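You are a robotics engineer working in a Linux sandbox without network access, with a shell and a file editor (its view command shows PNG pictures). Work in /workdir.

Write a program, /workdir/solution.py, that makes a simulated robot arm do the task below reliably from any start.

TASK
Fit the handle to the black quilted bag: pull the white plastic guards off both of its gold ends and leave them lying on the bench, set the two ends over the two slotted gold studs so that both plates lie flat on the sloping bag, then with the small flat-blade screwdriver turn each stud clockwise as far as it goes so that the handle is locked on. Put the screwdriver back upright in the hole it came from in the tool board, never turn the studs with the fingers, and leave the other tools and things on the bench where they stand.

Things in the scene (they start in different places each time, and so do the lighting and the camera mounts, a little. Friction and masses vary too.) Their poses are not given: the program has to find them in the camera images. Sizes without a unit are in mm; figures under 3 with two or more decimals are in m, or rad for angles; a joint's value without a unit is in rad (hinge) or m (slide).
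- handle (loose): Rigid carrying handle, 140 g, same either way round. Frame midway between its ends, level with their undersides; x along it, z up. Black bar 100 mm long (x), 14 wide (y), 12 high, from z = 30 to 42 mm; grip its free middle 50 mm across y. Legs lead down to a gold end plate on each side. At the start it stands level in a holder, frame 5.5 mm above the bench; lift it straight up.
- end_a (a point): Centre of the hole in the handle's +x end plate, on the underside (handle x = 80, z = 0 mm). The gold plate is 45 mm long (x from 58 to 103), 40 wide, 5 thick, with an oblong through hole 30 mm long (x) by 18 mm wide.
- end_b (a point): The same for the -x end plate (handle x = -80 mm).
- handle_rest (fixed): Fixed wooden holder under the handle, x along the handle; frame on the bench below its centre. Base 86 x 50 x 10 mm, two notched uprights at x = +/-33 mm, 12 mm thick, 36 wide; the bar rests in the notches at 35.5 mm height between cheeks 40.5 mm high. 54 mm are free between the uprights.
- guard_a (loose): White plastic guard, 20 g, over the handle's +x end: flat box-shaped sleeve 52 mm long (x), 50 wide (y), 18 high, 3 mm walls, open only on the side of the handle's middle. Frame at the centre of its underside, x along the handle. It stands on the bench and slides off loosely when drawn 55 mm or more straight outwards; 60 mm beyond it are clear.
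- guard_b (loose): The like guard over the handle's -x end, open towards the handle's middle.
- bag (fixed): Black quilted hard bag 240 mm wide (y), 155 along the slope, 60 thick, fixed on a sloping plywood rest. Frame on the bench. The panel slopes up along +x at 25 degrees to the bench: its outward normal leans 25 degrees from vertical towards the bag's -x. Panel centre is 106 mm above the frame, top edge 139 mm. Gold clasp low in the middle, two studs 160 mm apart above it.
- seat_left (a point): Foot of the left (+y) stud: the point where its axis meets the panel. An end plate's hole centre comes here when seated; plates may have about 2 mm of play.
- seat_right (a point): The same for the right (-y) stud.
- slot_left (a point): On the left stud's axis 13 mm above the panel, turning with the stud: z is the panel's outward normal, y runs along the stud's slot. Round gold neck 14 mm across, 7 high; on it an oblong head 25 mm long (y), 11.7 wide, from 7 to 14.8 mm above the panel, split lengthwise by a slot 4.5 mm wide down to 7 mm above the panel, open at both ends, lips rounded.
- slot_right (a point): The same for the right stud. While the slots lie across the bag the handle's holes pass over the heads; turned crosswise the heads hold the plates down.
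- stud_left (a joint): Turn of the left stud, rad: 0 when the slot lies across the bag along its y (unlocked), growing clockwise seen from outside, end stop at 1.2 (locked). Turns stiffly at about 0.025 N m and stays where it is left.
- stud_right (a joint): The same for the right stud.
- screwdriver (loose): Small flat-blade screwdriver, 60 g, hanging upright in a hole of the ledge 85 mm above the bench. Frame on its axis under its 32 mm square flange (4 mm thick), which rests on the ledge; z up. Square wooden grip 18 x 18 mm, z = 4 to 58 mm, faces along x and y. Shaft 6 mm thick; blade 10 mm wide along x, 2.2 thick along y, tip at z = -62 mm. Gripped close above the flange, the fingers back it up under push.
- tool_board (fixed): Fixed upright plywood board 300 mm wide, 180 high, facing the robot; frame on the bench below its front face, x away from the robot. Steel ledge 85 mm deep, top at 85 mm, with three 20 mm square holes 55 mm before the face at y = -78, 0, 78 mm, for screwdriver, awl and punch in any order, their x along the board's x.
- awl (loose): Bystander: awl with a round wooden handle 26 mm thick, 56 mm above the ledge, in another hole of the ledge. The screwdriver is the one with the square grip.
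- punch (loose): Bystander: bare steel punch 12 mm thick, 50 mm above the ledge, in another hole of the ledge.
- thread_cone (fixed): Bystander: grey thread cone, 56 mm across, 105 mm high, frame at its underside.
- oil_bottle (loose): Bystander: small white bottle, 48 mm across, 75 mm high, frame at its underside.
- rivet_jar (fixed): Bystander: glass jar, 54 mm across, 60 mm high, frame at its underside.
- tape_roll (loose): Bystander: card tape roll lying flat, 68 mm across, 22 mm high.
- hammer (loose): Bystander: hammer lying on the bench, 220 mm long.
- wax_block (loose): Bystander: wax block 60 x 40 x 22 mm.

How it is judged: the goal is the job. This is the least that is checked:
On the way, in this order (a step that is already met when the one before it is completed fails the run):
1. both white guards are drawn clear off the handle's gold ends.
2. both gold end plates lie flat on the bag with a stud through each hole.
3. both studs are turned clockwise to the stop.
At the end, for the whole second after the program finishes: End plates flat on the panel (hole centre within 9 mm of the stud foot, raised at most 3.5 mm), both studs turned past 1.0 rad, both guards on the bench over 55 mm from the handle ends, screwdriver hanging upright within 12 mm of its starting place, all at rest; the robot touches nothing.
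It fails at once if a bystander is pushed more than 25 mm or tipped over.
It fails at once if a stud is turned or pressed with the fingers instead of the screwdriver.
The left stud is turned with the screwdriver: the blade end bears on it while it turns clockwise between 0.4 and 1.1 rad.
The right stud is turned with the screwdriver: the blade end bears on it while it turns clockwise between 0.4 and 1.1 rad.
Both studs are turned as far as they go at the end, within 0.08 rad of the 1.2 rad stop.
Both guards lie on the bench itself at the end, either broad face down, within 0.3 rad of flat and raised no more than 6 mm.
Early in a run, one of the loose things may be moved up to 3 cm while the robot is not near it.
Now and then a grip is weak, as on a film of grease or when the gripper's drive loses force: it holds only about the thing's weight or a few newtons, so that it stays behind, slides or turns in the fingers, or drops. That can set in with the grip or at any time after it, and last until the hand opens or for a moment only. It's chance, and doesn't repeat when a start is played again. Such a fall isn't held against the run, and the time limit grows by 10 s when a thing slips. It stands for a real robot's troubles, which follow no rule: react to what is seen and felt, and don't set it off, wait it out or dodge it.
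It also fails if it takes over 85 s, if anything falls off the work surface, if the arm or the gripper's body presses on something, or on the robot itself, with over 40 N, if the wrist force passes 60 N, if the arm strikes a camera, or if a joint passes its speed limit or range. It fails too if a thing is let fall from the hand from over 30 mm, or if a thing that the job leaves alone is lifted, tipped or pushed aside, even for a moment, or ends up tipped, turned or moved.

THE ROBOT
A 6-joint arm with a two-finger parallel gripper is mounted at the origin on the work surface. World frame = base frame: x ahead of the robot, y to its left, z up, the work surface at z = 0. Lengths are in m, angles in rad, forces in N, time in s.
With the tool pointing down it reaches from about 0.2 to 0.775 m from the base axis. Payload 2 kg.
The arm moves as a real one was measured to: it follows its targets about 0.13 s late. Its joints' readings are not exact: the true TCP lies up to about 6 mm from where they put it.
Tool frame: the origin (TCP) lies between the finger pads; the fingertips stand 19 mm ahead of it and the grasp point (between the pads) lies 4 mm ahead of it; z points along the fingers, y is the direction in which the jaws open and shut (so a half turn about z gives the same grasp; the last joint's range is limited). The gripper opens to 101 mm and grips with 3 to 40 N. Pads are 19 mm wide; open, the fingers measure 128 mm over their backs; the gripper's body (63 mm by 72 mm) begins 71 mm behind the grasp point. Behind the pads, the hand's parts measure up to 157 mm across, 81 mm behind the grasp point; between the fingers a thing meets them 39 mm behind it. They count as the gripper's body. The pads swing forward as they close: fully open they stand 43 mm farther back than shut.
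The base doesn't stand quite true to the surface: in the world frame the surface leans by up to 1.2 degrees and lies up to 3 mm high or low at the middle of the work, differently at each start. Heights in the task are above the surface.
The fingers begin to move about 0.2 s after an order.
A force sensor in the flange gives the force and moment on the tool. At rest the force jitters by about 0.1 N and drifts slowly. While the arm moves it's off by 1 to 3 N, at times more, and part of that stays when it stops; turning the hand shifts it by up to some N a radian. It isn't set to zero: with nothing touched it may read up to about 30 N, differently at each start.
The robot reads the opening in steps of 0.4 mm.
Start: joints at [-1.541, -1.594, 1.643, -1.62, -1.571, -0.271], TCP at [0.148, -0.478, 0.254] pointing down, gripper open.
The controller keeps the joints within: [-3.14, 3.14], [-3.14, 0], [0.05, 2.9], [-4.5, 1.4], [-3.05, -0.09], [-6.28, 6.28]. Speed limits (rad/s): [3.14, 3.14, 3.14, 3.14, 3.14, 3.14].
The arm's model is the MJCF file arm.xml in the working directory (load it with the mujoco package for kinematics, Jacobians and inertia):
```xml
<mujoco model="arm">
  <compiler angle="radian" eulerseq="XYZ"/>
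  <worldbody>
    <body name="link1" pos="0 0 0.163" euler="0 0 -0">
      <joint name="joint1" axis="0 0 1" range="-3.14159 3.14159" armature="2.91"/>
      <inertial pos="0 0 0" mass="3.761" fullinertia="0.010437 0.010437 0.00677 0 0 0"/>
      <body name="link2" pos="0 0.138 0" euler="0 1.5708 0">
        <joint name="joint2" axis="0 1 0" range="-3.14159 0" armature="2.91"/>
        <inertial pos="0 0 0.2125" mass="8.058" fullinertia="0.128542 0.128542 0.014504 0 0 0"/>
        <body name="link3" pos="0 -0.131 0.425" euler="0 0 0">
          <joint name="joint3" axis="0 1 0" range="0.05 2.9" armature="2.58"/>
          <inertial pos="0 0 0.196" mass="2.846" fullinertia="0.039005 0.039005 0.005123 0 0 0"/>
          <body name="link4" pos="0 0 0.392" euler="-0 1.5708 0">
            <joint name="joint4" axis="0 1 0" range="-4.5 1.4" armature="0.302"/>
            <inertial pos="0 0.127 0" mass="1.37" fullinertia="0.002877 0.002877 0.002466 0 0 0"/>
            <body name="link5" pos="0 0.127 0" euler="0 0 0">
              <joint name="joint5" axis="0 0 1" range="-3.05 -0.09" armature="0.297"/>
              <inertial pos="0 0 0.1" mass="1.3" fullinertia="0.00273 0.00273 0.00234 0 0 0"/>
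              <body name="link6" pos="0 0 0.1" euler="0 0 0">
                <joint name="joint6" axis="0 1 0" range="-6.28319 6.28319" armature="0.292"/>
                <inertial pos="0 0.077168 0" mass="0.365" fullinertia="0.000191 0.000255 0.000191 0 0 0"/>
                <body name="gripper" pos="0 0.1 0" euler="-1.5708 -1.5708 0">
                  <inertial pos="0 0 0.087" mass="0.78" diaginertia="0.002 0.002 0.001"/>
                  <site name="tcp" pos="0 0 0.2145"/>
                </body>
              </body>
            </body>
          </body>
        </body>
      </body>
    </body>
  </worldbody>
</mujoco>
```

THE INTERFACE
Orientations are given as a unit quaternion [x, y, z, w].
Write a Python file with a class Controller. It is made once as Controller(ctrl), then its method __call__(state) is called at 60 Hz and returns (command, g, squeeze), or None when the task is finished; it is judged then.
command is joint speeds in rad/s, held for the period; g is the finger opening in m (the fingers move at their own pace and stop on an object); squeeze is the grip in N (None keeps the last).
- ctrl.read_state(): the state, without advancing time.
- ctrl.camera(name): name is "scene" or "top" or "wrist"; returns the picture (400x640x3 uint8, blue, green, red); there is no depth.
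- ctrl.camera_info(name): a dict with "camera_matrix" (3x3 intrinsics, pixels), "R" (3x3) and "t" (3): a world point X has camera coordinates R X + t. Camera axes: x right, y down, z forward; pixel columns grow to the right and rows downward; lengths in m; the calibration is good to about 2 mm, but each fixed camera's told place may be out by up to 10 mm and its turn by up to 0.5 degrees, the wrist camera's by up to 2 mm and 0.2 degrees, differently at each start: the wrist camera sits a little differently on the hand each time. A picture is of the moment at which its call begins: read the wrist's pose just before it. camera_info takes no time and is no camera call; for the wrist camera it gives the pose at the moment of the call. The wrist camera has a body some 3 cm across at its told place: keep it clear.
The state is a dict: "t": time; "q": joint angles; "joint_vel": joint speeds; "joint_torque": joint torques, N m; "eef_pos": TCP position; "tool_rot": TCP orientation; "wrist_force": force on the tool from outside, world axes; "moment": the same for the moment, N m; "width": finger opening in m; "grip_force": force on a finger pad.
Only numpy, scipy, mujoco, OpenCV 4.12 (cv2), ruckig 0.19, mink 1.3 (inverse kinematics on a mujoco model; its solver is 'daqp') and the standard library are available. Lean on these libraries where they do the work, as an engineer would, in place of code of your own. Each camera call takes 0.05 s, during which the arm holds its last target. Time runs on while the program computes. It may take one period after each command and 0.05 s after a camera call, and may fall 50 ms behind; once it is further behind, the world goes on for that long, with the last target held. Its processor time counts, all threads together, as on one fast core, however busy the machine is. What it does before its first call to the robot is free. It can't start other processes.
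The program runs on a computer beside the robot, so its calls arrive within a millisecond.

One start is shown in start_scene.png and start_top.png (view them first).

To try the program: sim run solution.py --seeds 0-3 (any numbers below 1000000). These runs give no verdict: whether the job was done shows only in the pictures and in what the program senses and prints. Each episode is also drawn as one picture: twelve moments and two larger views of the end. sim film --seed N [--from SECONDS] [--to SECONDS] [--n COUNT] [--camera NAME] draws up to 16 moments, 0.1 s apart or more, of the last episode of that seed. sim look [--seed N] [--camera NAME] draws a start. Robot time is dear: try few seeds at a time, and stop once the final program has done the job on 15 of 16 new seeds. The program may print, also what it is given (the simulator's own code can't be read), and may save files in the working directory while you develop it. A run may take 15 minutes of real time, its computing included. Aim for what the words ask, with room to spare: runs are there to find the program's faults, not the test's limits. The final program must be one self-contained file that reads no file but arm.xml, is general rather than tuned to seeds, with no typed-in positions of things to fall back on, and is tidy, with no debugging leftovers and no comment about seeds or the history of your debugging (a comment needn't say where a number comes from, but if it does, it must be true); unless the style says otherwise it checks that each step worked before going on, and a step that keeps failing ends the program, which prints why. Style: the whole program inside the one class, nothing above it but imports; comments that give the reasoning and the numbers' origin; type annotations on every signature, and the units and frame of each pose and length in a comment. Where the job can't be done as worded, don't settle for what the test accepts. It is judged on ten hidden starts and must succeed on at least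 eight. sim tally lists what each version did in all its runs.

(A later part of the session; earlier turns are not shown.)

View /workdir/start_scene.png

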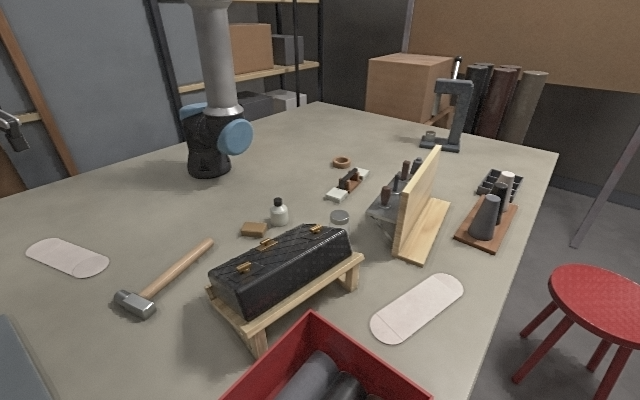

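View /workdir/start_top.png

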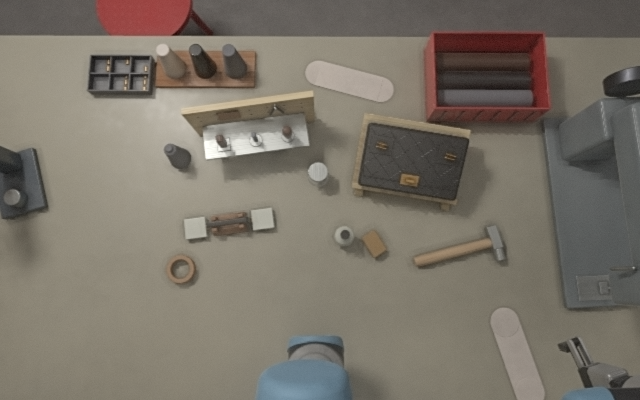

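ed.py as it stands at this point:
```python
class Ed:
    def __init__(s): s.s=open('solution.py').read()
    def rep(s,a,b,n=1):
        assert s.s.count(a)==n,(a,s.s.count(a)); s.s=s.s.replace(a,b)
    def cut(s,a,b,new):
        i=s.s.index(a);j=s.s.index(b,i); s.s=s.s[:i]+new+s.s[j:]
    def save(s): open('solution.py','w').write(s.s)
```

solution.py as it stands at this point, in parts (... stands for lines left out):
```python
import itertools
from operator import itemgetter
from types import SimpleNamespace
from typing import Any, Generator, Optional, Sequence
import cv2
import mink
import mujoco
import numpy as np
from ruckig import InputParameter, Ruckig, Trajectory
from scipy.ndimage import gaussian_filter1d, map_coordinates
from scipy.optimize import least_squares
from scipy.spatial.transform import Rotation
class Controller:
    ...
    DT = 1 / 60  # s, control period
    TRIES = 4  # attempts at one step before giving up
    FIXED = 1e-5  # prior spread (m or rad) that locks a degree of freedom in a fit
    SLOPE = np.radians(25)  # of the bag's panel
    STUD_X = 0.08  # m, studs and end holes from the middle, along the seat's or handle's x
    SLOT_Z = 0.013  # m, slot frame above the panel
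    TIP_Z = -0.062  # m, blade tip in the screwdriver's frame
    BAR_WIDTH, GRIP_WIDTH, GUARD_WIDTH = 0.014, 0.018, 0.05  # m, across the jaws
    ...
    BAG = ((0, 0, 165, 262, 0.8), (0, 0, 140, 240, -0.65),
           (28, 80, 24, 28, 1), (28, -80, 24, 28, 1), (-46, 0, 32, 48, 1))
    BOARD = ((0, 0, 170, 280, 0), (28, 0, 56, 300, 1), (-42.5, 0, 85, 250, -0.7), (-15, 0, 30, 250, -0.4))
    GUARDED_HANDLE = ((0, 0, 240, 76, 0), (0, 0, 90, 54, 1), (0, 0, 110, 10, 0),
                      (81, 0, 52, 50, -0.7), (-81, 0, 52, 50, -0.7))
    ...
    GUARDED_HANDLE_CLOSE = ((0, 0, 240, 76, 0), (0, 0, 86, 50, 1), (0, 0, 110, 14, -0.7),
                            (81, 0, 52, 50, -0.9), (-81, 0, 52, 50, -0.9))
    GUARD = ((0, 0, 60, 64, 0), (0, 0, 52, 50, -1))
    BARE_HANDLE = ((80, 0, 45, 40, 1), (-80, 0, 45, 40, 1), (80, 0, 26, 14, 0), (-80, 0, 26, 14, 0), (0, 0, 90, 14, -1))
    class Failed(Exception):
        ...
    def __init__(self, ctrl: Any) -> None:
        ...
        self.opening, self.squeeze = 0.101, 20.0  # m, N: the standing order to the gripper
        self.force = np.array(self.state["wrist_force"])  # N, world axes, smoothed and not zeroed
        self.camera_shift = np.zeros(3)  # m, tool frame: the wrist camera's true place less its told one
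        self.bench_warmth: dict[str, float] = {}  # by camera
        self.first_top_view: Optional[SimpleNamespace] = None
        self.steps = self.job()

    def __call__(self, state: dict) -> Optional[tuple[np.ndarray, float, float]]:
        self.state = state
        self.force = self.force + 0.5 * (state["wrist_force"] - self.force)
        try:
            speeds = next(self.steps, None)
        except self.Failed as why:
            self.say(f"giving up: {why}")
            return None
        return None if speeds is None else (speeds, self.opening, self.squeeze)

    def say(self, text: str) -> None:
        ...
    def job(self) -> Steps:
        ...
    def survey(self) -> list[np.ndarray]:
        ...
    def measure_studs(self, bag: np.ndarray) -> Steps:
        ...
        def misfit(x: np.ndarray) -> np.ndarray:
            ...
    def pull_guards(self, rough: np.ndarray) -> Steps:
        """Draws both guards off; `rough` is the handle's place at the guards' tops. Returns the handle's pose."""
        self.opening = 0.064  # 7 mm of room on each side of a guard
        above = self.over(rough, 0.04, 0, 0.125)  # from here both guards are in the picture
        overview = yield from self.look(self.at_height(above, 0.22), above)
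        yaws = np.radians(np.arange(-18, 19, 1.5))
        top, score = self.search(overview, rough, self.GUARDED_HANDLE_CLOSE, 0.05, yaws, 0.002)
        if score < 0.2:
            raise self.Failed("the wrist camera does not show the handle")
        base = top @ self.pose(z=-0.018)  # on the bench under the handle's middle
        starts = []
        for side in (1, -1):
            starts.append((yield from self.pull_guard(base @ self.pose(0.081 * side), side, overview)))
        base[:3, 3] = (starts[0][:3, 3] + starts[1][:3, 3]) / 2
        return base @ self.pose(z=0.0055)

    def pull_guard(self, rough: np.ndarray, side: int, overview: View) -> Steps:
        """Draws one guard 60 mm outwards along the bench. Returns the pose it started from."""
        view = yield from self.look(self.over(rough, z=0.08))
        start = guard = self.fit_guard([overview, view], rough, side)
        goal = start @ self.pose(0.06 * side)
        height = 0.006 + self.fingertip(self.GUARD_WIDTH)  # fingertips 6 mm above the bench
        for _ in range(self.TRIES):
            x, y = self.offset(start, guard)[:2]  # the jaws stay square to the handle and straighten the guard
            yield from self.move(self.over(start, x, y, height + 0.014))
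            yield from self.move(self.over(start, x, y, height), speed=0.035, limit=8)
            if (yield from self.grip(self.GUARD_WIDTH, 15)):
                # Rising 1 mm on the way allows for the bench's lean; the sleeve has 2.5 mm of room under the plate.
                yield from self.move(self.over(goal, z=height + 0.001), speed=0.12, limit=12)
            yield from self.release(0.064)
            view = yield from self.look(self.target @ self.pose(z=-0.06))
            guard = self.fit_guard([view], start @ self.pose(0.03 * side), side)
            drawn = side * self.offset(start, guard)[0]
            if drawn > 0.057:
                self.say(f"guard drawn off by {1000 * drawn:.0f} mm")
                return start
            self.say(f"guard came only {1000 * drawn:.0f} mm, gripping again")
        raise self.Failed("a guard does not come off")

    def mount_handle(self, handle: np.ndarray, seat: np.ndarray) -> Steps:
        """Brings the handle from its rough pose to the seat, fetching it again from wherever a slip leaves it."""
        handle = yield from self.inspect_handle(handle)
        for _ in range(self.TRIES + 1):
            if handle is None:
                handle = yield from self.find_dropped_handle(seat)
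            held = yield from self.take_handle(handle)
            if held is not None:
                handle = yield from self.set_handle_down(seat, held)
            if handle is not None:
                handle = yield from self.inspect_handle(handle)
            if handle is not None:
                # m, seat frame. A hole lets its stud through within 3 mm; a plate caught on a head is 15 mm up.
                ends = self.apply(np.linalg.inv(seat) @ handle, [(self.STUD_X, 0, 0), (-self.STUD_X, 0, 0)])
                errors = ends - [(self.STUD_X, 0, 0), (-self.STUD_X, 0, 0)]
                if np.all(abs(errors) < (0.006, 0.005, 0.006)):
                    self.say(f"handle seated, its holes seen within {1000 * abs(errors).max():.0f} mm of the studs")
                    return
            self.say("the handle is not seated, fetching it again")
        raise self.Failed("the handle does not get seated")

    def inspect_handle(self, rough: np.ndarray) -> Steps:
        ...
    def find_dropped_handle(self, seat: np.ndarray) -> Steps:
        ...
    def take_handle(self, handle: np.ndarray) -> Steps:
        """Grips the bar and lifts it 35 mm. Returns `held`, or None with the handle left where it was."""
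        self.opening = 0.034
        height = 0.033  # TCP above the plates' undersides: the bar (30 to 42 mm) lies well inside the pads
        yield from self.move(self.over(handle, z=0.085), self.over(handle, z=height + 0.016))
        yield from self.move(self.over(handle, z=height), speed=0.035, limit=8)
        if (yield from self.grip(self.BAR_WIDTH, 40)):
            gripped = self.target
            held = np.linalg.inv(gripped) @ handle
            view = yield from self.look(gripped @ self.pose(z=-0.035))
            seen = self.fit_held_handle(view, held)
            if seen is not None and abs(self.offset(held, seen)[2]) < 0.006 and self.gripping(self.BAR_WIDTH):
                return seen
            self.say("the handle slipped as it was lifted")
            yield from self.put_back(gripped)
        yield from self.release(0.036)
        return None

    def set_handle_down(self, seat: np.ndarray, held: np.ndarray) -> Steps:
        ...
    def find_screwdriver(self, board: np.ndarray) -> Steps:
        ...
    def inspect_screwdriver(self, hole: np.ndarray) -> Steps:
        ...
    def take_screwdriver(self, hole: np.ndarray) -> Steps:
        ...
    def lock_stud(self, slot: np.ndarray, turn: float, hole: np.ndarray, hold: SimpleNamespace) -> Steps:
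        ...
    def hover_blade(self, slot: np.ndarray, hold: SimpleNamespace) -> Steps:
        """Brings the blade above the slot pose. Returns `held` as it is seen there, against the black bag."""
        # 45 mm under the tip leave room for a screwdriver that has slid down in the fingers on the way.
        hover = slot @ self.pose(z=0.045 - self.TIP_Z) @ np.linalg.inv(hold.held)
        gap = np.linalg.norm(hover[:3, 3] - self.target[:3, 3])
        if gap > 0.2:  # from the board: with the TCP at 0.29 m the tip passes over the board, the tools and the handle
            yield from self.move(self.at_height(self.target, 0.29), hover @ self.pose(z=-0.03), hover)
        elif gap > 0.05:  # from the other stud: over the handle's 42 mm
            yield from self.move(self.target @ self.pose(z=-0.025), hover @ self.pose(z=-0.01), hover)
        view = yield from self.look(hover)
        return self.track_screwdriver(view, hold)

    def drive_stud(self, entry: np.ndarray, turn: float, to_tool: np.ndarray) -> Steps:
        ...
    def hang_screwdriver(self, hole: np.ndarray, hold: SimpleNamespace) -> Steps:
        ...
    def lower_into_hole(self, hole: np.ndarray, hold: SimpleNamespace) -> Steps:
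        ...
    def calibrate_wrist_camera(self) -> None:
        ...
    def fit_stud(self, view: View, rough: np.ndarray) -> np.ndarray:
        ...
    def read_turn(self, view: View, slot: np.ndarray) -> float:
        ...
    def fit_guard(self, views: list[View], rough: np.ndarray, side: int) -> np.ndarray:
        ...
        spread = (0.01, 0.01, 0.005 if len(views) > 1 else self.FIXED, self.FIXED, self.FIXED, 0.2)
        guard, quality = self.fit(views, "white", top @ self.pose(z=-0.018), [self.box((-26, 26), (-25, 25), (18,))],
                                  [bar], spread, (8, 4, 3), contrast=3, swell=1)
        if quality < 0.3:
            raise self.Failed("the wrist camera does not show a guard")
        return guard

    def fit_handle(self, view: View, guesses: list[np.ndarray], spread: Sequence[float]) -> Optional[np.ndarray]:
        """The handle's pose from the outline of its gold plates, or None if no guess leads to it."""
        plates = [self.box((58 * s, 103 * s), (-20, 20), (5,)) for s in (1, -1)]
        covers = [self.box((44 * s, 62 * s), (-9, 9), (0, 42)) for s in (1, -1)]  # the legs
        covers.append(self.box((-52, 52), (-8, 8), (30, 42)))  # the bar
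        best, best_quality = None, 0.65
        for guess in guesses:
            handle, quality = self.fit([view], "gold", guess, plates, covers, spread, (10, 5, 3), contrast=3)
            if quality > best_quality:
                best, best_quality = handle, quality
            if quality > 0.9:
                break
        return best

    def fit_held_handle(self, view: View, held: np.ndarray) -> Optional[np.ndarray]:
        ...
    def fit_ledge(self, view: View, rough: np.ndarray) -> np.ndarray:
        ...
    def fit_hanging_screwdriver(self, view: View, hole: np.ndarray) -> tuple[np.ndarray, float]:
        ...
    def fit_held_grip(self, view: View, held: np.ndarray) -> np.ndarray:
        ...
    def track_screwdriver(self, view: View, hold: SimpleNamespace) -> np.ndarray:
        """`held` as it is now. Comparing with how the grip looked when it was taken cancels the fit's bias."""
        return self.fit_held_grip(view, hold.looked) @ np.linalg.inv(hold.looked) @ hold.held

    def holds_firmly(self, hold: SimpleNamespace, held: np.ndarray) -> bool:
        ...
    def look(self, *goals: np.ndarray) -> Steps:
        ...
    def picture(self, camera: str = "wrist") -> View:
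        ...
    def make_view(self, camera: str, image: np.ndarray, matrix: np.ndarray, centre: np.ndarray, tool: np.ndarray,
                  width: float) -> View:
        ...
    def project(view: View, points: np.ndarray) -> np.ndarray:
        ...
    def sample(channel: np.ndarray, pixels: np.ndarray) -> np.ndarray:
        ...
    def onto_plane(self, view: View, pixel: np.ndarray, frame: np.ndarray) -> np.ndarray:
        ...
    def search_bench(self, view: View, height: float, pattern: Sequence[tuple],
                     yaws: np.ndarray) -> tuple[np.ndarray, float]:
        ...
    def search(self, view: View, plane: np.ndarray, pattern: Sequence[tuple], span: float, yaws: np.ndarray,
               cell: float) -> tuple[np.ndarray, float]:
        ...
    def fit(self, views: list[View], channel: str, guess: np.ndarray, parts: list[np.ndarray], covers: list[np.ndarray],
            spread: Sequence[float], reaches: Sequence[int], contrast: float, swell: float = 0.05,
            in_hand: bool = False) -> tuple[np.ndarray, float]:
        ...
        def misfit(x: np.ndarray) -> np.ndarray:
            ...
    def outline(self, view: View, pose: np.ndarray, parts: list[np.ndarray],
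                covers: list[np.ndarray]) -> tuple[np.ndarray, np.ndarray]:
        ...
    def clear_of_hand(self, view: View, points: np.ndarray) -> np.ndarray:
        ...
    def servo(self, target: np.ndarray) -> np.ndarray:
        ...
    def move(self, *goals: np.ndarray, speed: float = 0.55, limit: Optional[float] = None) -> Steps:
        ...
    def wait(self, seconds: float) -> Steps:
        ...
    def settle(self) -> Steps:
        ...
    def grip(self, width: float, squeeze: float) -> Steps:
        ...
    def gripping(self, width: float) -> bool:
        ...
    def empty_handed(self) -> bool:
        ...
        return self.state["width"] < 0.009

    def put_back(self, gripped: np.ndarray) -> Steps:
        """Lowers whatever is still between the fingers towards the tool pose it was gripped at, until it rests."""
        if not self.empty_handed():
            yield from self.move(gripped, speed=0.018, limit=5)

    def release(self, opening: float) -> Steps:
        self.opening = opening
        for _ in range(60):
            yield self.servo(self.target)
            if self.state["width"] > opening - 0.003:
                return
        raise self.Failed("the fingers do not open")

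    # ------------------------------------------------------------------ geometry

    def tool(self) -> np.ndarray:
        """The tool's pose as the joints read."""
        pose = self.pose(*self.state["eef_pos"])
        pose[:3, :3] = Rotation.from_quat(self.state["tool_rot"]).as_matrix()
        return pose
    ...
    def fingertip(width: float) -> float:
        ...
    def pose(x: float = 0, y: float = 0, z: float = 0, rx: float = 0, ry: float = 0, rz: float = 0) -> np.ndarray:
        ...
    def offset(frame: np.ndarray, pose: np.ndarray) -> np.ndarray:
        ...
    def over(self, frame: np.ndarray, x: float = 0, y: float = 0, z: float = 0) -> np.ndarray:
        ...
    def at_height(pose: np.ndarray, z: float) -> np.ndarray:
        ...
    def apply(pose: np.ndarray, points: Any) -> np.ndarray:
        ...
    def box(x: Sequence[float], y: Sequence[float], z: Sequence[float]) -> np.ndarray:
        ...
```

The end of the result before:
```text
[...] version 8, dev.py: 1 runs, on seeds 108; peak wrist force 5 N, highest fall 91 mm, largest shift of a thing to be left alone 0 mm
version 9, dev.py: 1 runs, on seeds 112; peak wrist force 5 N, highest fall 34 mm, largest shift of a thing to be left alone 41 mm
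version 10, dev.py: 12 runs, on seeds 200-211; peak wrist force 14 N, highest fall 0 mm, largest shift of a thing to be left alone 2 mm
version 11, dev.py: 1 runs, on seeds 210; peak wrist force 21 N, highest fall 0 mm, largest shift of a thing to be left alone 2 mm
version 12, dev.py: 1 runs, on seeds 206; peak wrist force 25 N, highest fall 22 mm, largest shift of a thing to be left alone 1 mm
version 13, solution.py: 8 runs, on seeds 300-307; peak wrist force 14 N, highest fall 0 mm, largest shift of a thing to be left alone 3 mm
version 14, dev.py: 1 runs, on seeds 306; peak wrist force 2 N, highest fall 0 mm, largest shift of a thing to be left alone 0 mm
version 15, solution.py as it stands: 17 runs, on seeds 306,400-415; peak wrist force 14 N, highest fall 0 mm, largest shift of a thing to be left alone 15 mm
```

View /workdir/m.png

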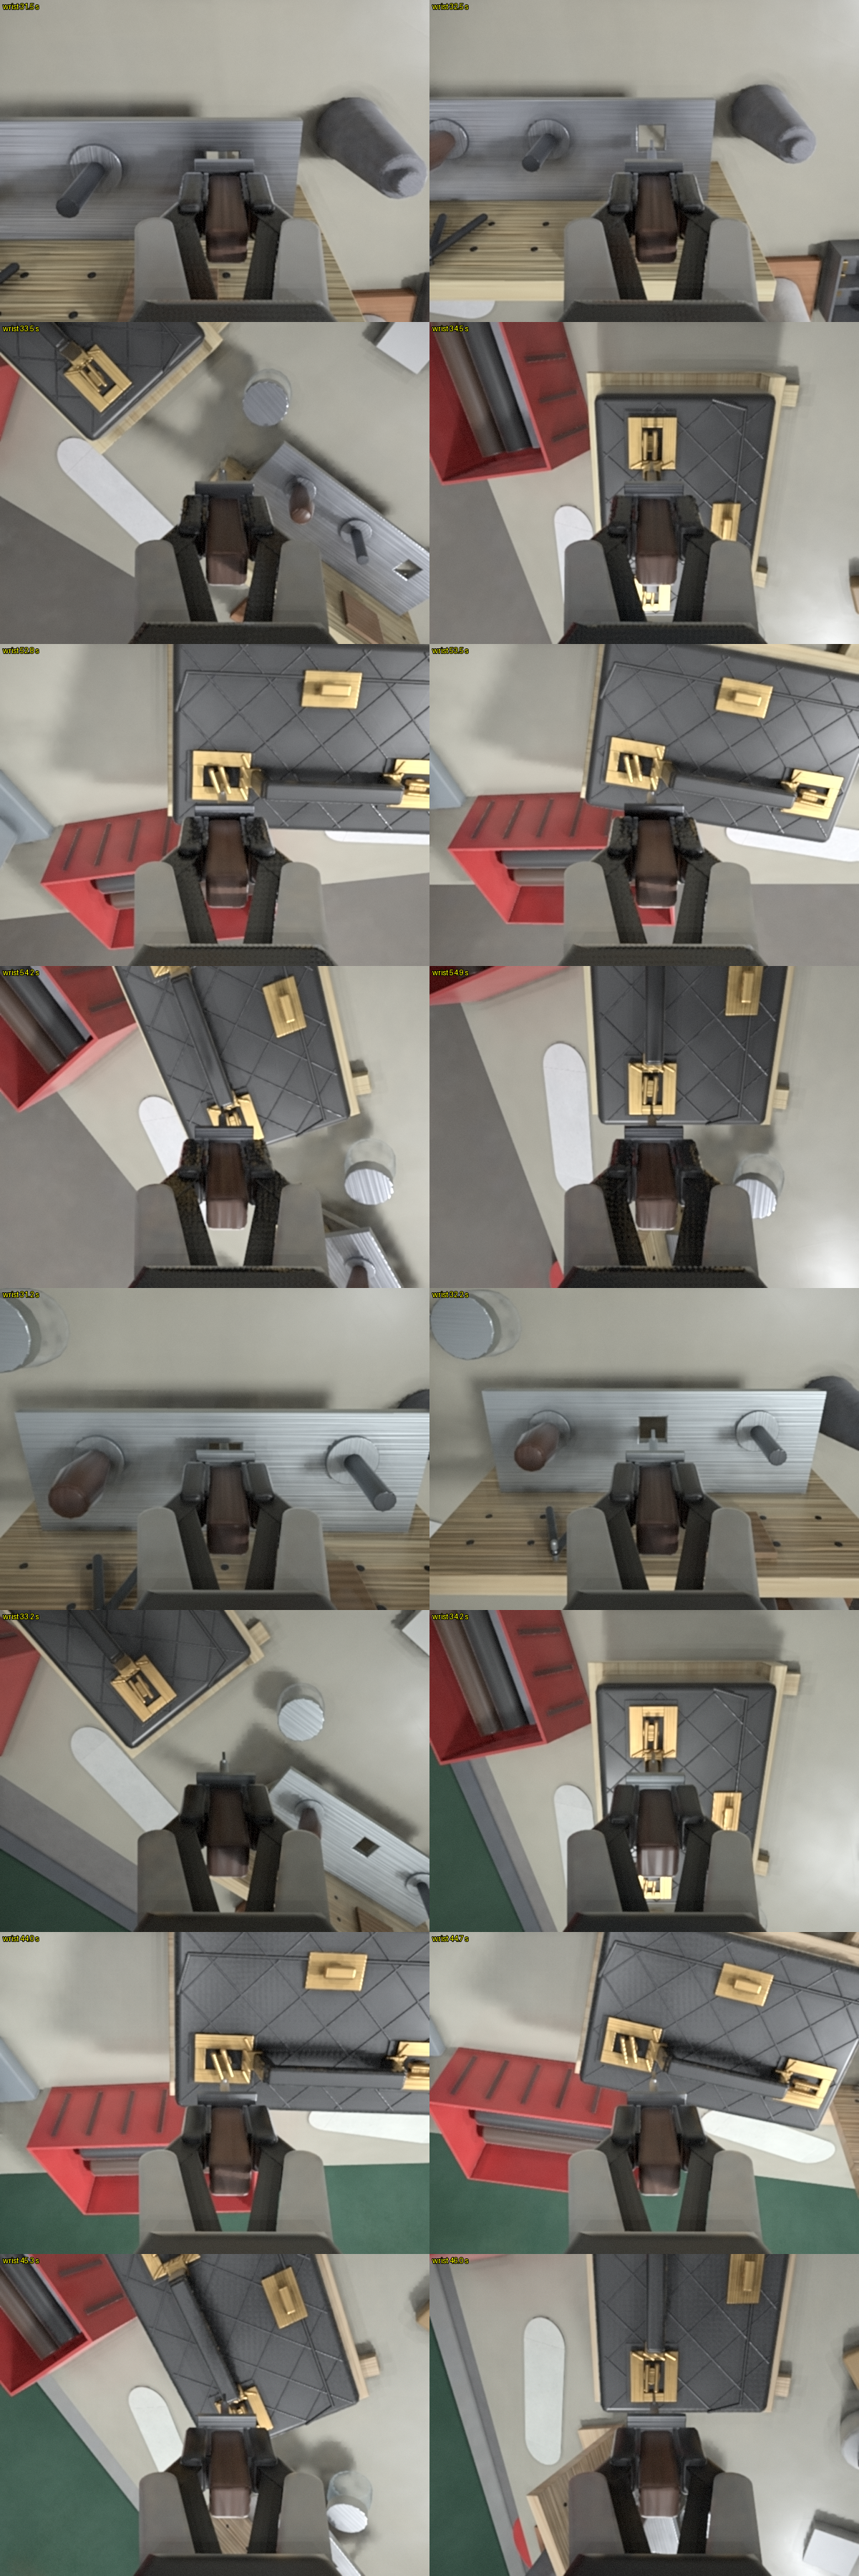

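```bash
cd /workdir; sim tally | tail -8; mkdir -p chk; for s in 306 $(seq 400 415); do p=$(sim film --seed $s --from 0 --to 45 --n 4 --camera top | awk '{print $2}'); mv $p chk/$s.png; done; python - <<'E'
import cv2,numpy as np
ims=[]
for s in [306]+list(range(400,416)):
    a=cv2.imread(f'chk/{s}.png').astype(np.float32); h,w=a.shape[0]//2,a.shape[1]//2
    fr=[a[y*h:(y+1)*h,x*w:(x+1)*w] for y in (0,1) for x in (0,1)]
    W=[np.log(cv2.GaussianBlur(f,(0,0),.7)+8) for f in fr]; W=[x[...,2]-x[...,0] for x in W]
    o=np.clip(np.dstack([W[3],W[3],W[0]])*350+40,0,255).astype(np.uint8)[110:370,110:560].copy(); cv2.putText(o,str(s),(5,20),0,.7,(0,255,255),2); ims.append(o)
ims+=[ims[0]*0]*3
cv2.imwrite('m.png',np.vstack([np.hstack(ims[i:i+4]) for i in range(0,20,4)]))
E
```

View /workdir/m.png

```text
version 8, dev.py: 1 runs, on seeds 108; peak wrist force 5 N, highest fall 91 mm, largest shift of a thing to be left alone 0 mm
version 9, dev.py: 1 runs, on seeds 112; peak wrist force 5 N, highest fall 34 mm, largest shift of a thing to be left alone 41 mm
version 10, dev.py: 12 runs, on seeds 200-211; peak wrist force 14 N, highest fall 0 mm, largest shift of a thing to be left alone 2 mm
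version 11, dev.py: 1 runs, on seeds 210; peak wrist force 21 N, highest fall 0 mm, largest shift of a thing to be left alone 2 mm
version 12, dev.py: 1 runs, on seeds 206; peak wrist force 25 N, highest fall 22 mm, largest shift of a thing to be left alone 1 mm
version 13, solution.py: 8 runs, on seeds 300-307; peak wrist force 14 N, highest fall 0 mm, largest shift of a thing to be left alone 3 mm
version 14, dev.py: 1 runs, on seeds 306; peak wrist force 2 N, highest fall 0 mm, largest shift of a thing to be left alone 0 mm
version 15, solution.py as it stands: 17 runs, on seeds 306,400-415; peak wrist force 14 N, highest fall 0 mm, largest shift of a thing to be left alone 15 mm
```

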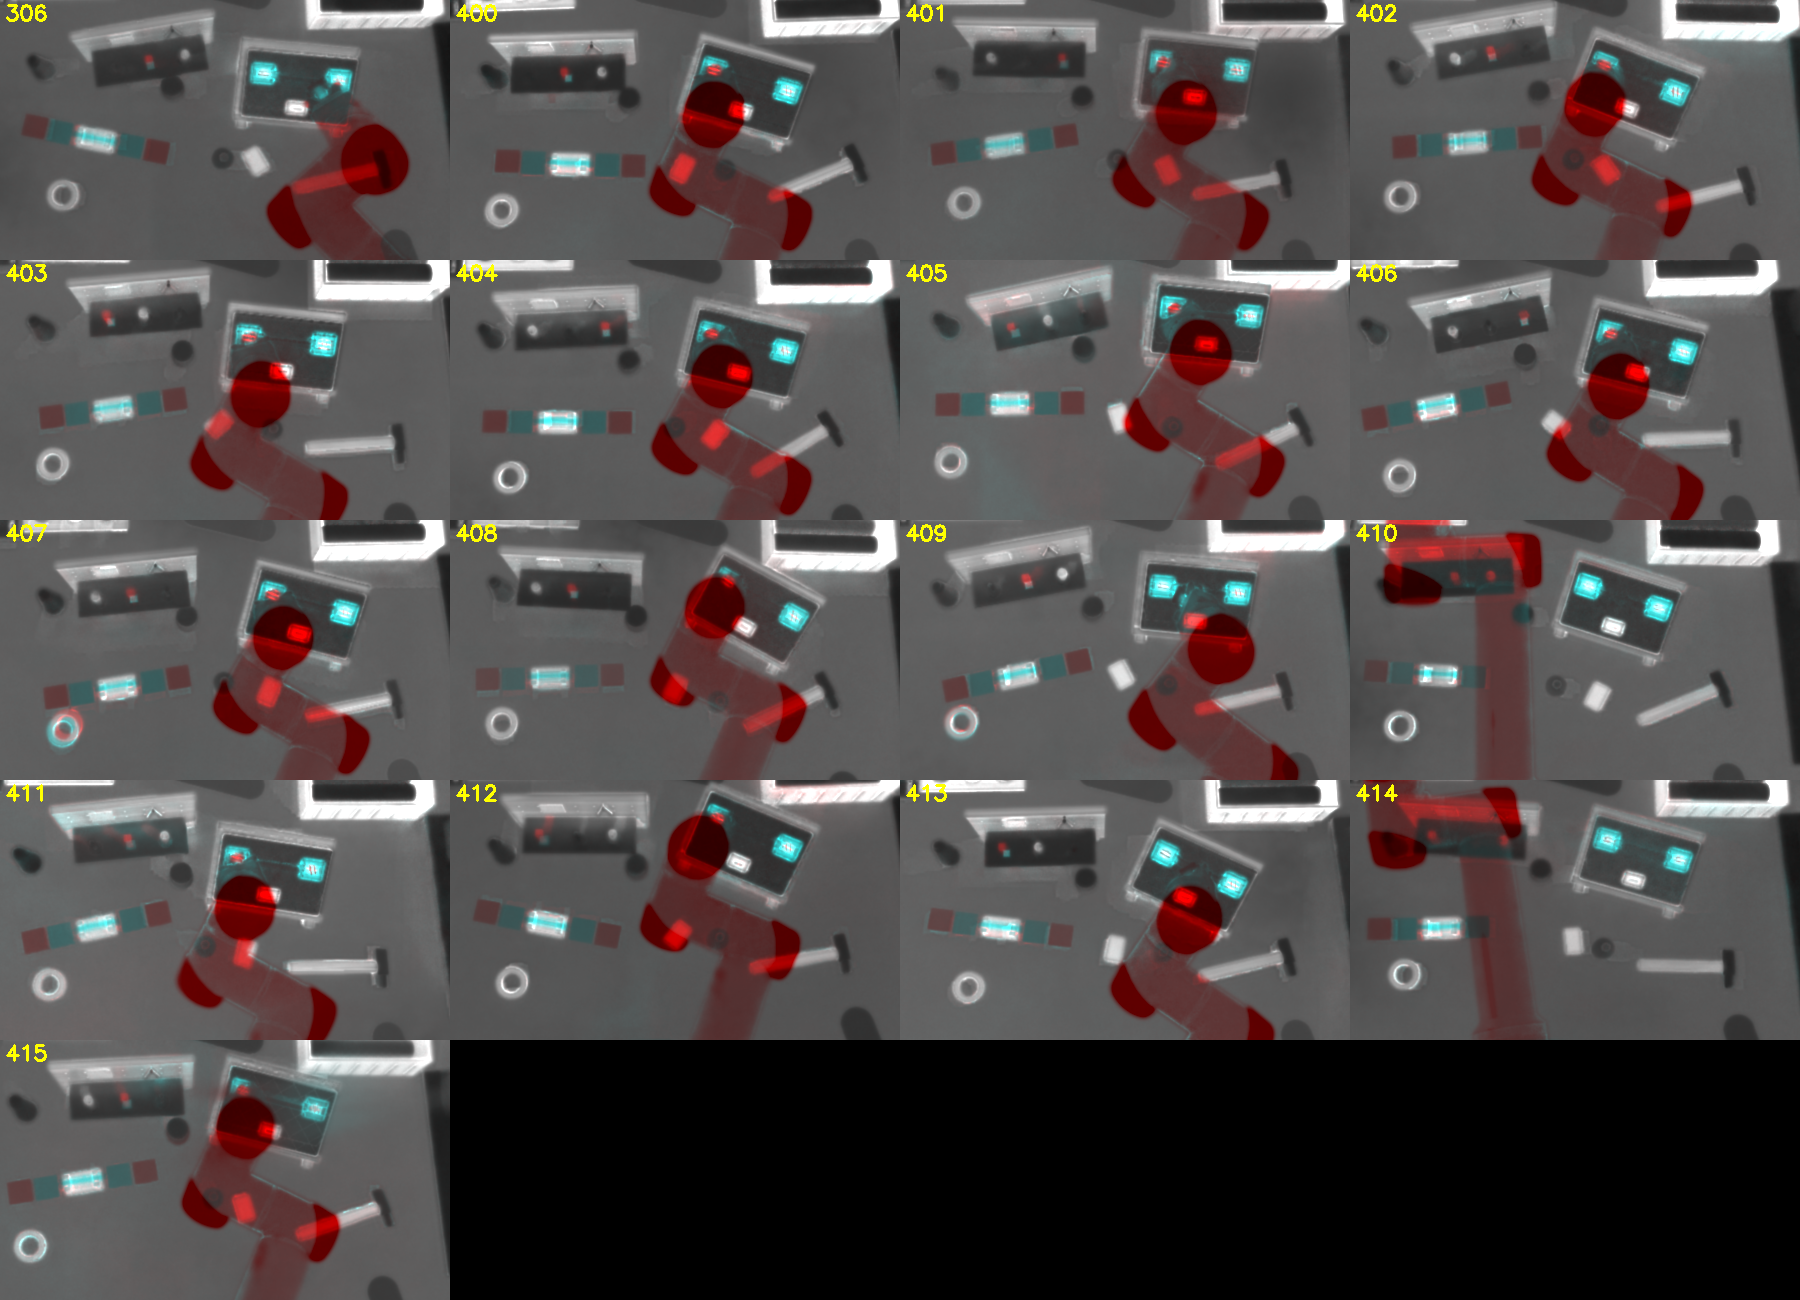

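```bash
cd /workdir; sim film --seed 407 --from 11.4 --to 15.2 --n 12 --camera wrist;  sim film --seed 409 --from 11.4 --to 15.2 --n 6 --camera wrist
```

```text
picture: /workdir/pics/part_5_407.png
picture: /workdir/pics/part_6_409.png
```

View /workdir/pics/part_5_407.png

View /workdir/pics/part_6_409.png

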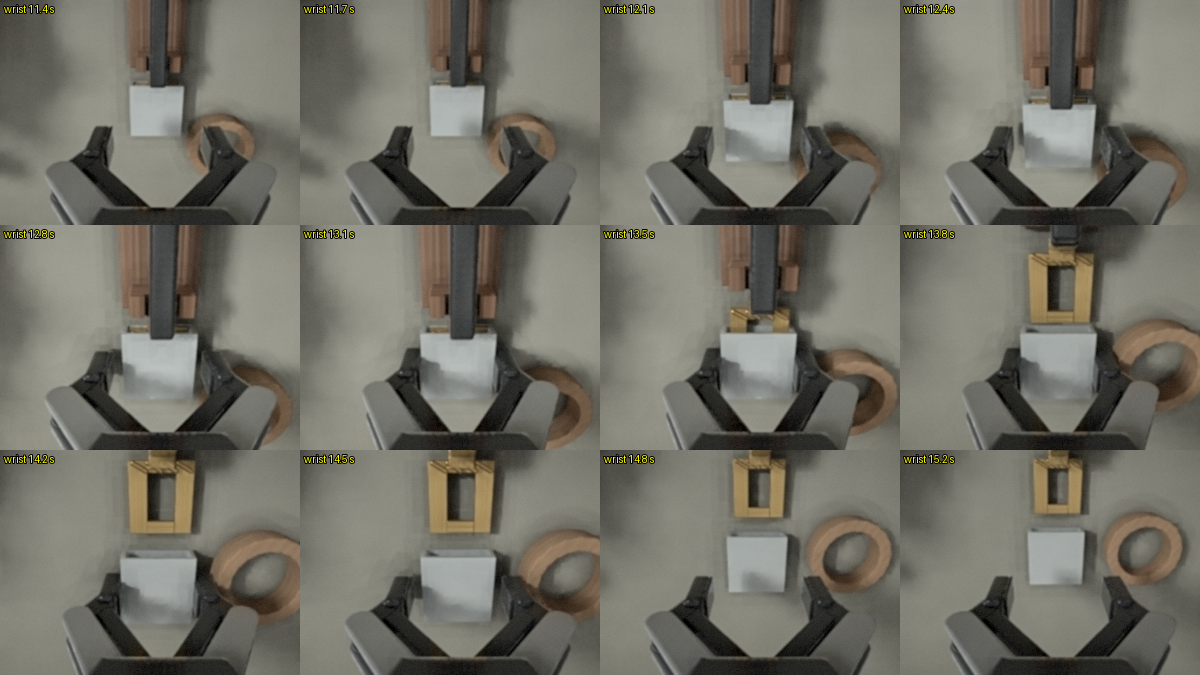

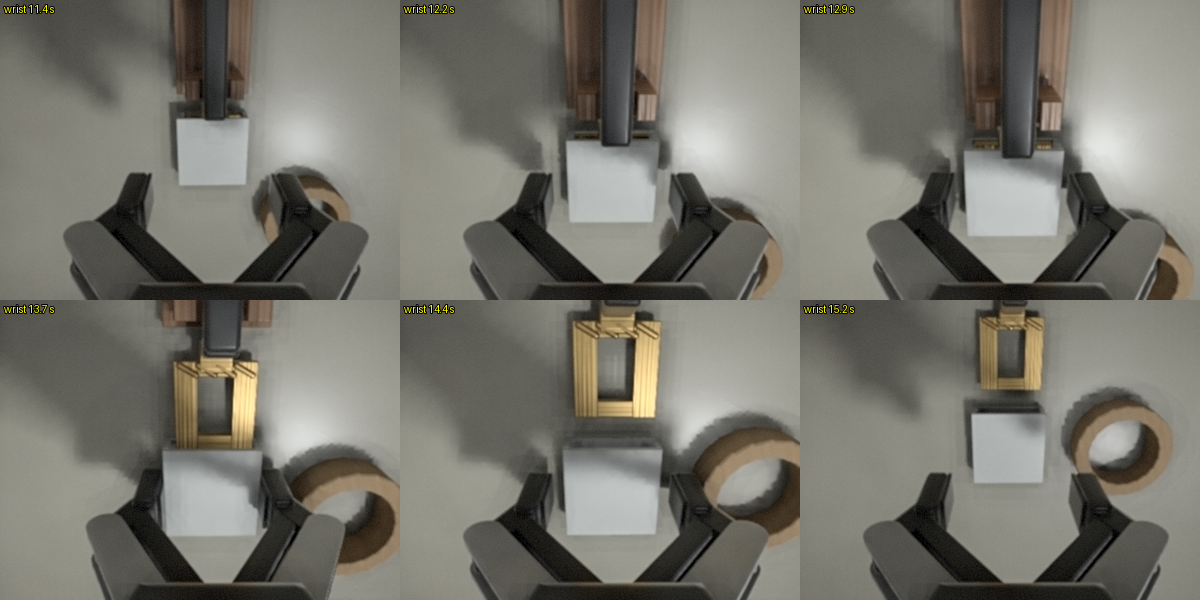

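```bash
cd /workdir; python - <<'E'
import cv2,numpy as np
for s in [306]+list(range(400,416)):
    a=cv2.imread(f'chk/{s}.png').astype(np.float32); h,w=a.shape[0]//2,a.shape[1]//2
    fr=[a[y*h:(y+1)*h,x*w:(x+1)*w] for y in (0,1) for x in (0,1)]
    o=[]
    for f in fr:
        L=np.log(cv2.GaussianBlur(f,(0,0),.7)+8); W=(L[...,2]-L[...,0])[285:350,130:210]; W=np.clip(W-np.median(W)-.1,0,.15); m=cv2.moments(W); o.append((m['m10']/(m['m00']+1e-9),m['m01']/(m['m00']+1e-9)))
    print(s,np.round(np.linalg.norm(np.array(o)-o[0],axis=1)*2.3,1))
E
python - <<'E'
from ed import Ed
e=Ed();rep=e.rep
rep('''        self.opening = 0.064  # 7 mm of room on each side of a guard
''','')
e.cut("    def pull_guard(","            guard = self.fit_guard([view], start",'''    def pull_guard(self, rough: np.ndarray, side: int, overview: View) -> Steps:
        """Draws one guard 60 mm outwards along the bench. Returns the pose it started from."""
        self.opening = 0.101  # takes the fingers out of the picture
        view = yield from self.look(self.over(rough, z=0.08))
        start = guard = self.fit_guard([overview, view], rough, side)
        goal = start @ self.pose(0.06 * side)
        cramped = self.guard_is_crowded(view, start, side)
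        if cramped:
            self.say("no room for a finger beside the guard, drawing it by its top")
        for _ in range(self.TRIES):
            here = start @ self.pose(*self.offset(start, guard)[:2])  # the hand stays square to the handle
            yield from (self.drag_guard if cramped else self.pinch_guard)(here, goal)
            view = yield from self.look(self.target @ self.pose(z=-0.06))
''')
rep('''mm, gripping again")''','''mm, trying again")''')
rep('''    def mount_handle(''','''    def pinch_guard(self, guard: np.ndarray, goal: np.ndarray) -> Steps:
        """Grips the guard's sides, slides it from the one pose to the other and lets go."""
        opening = 0.062  # 6 mm of room on each side
        height = 0.006 + self.fingertip(self.GUARD_WIDTH)  # fingertips 6 mm above the bench
        yield from self.set_opening(opening)
        yield from self.move(self.over(guard, z=height + 0.014))
        yield from self.move(self.over(guard, z=height), speed=0.035, limit=8)
        if (yield from self.grip(self.GUARD_WIDTH, 15)):
            # Rising 1 mm on the way allows for the bench's lean; the sleeve has 2.5 mm of room under the plate.
            yield from self.move(self.over(goal, z=height + 0.001), speed=0.12, limit=12)
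        yield from self.set_opening(opening)

    def drag_guard(self, guard: np.ndarray, goal: np.ndarray) -> Steps:
        """Slides the guard from the one pose to the other under the fingertips, which stay within its width."""
        opening = 0.012
        top = 0.018 + self.fingertip(opening)  # TCP above the bench with the fingertips on the guard
        yield from self.set_opening(opening)
        yield from self.move(self.over(guard, z=top + 0.008))
        yield from self.settle()
        free_force = self.force
        if (yield from self.move(self.over(guard, z=top - 0.006), speed=0.01, limit=4)):
            way = self.offset(guard, goal)[:2]  # m, guard frame
            height = self.offset(guard, self.target)[2]
            for share in np.linspace(0, 1, round(np.linalg.norm(way) / 0.025 / self.DT) + 2):  # at 25 mm/s
                # Keep pressing with 7 N, well above the sensor's error in motion. A gain of 0.2 mm/s per N is stable
                # with the arm's 0.13 s lag on a contact of up to 20 N/mm, and follows the bench's lean within 3 N.
                height += 0.0002 * ((self.force - free_force) @ guard[:3, 2] - 7) * self.DT
                yield self.servo(self.over(guard, *(share * way), max(height, top - 0.006)))
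            yield from self.wait(0.2)
        self.opening = 0.062  # the fingertips draw back as they open, and uncover the guard for the next look

    def mount_handle(''')
rep('''    def fit_handle(''','''    def guard_is_crowded(self, view: View, guard: np.ndarray, side: int) -> bool:
        """Whether the tape roll or wax block, both warm and 22 mm high, stands where the fingers would pass."""
        along = side * np.arange(-0.018, 0.081, 0.002)  # m, guard frame: the 60 mm pull, the pads' width and 8 mm spare
        across = np.arange(0.03, 0.055, 0.002)  # the open fingers' backs are 45 mm out
        points = np.stack(np.meshgrid(along, np.r_[across, -across], 0.022), axis=-1)
        warmth = self.sample(view.warm, self.project(view, self.apply(guard, points))) - self.bench_warmth["wrist"]
        return np.sum(warmth > 0.1) > 5

    def fit_handle(''')
e.cut("    def release(self","    # ------------------------------------------------------------------ geometry",'''    def set_opening(self, opening: float) -> Steps:
        self.opening = opening
        for _ in range(90):
            yield self.servo(self.target)
            if abs(self.state["width"] - opening) < 0.003:
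                return
        raise self.Failed("the fingers do not reach their opening")

''')
e.s=e.s.replace("self.release(","self.set_opening(")
rep("(0.006, 0.005, 0.006)):","(0.006, 0.005, 0.008)):")
rep('''        return self.fit_held_grip(view, hold.looked) @ np.linalg.inv(hold.looked) @ hold.held
''','''        looks = self.fit_held_grip(view, hold.looked)
        # Gold or wood behind the grip can mimic its top end, but its base is always seen against the steel flange.
        # That moves 2 pixels for a slide of 2 mm or a swing of 5 mm at the tip; less is no slip.
        before, now = (self.project(view, self.apply(view.tool @ pose, (0.009, 0, 0.007))) for pose in (hold.looked, looks))
        return hold.held if abs(now[1] - before[1]) < 2 else looks @ np.linalg.inv(hold.looked) @ hold.held
''')
rep('''        before, now = (self.project(view, self.apply(view.tool @ pose, (0.009, 0, 0.007))) for pose in (hold.looked, looks))
''','''        base = (0.009, 0, 0.007)  # m, screwdriver frame
        before, now = (self.project(view, self.apply(view.tool @ pose, base)) for pose in (hold.looked, looks))
''')
rep(" Returns `held` as it is seen there, against the black bag."," Returns `held` as it is seen there.")
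e.save()
w=open('wrap.txt').read()
w=w.replace("    def __call__","""    def guard_is_crowded(s,*a):
        r=super().guard_is_crowded(*a); return r or FORCE
    def __call__""")
open('wrap.txt','w').write(w+"\nFORCE=False\n")
E
(cat solution.py wrap.txt; echo FORCE=True) > dev.py; sim run dev.py --seeds 407,414; sim tally | tail -1
```

```text
306 [ 0.  28.7  0.2  0.2]
400 [ 0.  19.3  0.8  0.1]
401 [ 0.  28.4  0.5  0.9]
402 [ 0.  19.2  0.1  0.2]
403 [ 0.  16.3  0.2  0.4]
404 [ 0.  14.5  0.3  0.2]
405 [0.  7.  2.7 1.5]
406 [ 0.  34.3  0.1  0.2]
407 [ 0.  38.8 17.6 17.5]
408 [ 0.  22.3  0.3  0.2]
409 [ 0.  35.9  4.2  4.3]
410 [ 0.  21.4  0.5  0.4]
411 [ 0.  21.   1.   1.2]
412 [ 0.  29.2  0.2  0.2]
413 [ 0.  25.9  0.8  0.1]
414 [ 0.  22.3  0.3  0.1]
415 [ 0.  14.3  0.   0.2]
seed 407: ran (60.27 s, 0.1 s of it while the program computed)
  peaks (forces smoothed over 0.04 s; joint_speed as a share of its limit): {'wrist_N': 11.12, 'joint_speed': 0.82}
  printed:
      6.7 s  no room for a finger beside the guard, drawing it by its top
     12.5 s  guard drawn off by 60 mm
     13.7 s  no room for a finger beside the guard, drawing it by its top
     19.6 s  guard drawn off by 60 mm
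     29.7 s  handle seated, its holes seen within 2 mm of the studs
     44.4 s  stud seen at 1.20 rad
     52.0 s  stud seen at 1.20 rad
     58.8 s  screwdriver hangs 0 mm from the hole's centre
     58.8 s  done: handle locked on, screwdriver back in its hole
    tag 59210 da0:0.90 wa2:0.93 wa2:0.81 wa3:0.86 wa3:0.87 wa4:0.81 wa5:0.76 wh7:1.00 wh8:1.00 wh9:0.73 wh10:1.00 go11:0.93 go12:1.00 go13:1.00 go14:1.00 st15:0.97 br15:0.24 br15:0.72 br15:0.00 br16:0.20 br17:0.83 br18:0.85 br26:0.79
    [(20, [0.0, 0.0, 0.0]), (21, [0.0, 0.0, 0.0]), (23, [0.0, 0.0, 0.0]), (25, [0.0, 0.0, 0.0])]
seed 414: ran (73.03 s, 0.07 s of it while the program computed)
  peaks (forces smoothed over 0.04 s; joint_speed as a share of its limit): {'wrist_N': 11.86, 'joint_speed': 0.82}
  printed:
      6.7 s  no room for a finger beside the guard, drawing it by its top
     12.5 s  guard drawn off by 60 mm
     13.7 s  no room for a finger beside the guard, drawing it by its top
     19.8 s  guard drawn off by 60 mm
     29.5 s  handle seated, its holes seen within 5 mm of the studs
     44.6 s  stud seen at 1.20 rad
     46.6 s  the screwdriver slipped, hanging it up to grip it afresh
     53.7 s  screwdriver hangs 0 mm from the hole's centre
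     64.7 s  stud seen at 1.22 rad
     71.6 s  screwdriver hangs 0 mm from the hole's centre
     71.6 s  done: handle locked on, screwdriver back in its hole
    tag 44464 da0:0.92 wa2:0.95 wa2:0.84 wa3:0.90 wa3:0.78 wa3:0.00 wa4:0.81 wa5:0.89 wh7:1.00 wh8:1.00 wh9:0.71 wh10:1.00 go11:0.95 go12:1.00 go13:1.00 go14:1.00 st15:0.99 br15:0.76 br15:0.00 br15:0.33 br16:0.23 br17:0.70 br18:0.72 br25:0.71 br26:0.72 br32:0.68
    [(20, [0.0, 0.0, 0.0]), (21, [-3.6, 0.0, -1.3]), (23, [-4.8, 0.0, -2.1]), (24, [0.0, 0.0, 0.0]), (28, [0.0, 0.0, 0.0]), (29, [-4.5, 0.0, -2.1]), (31, [0.0, 0.0, 0.0])]
seed 407 drawn, picture: /workdir/pics/film_67_407.png
seed 414 drawn, picture: /workdir/pics/film_67_414.png
2 run
The program as it stands hasn't run.
```

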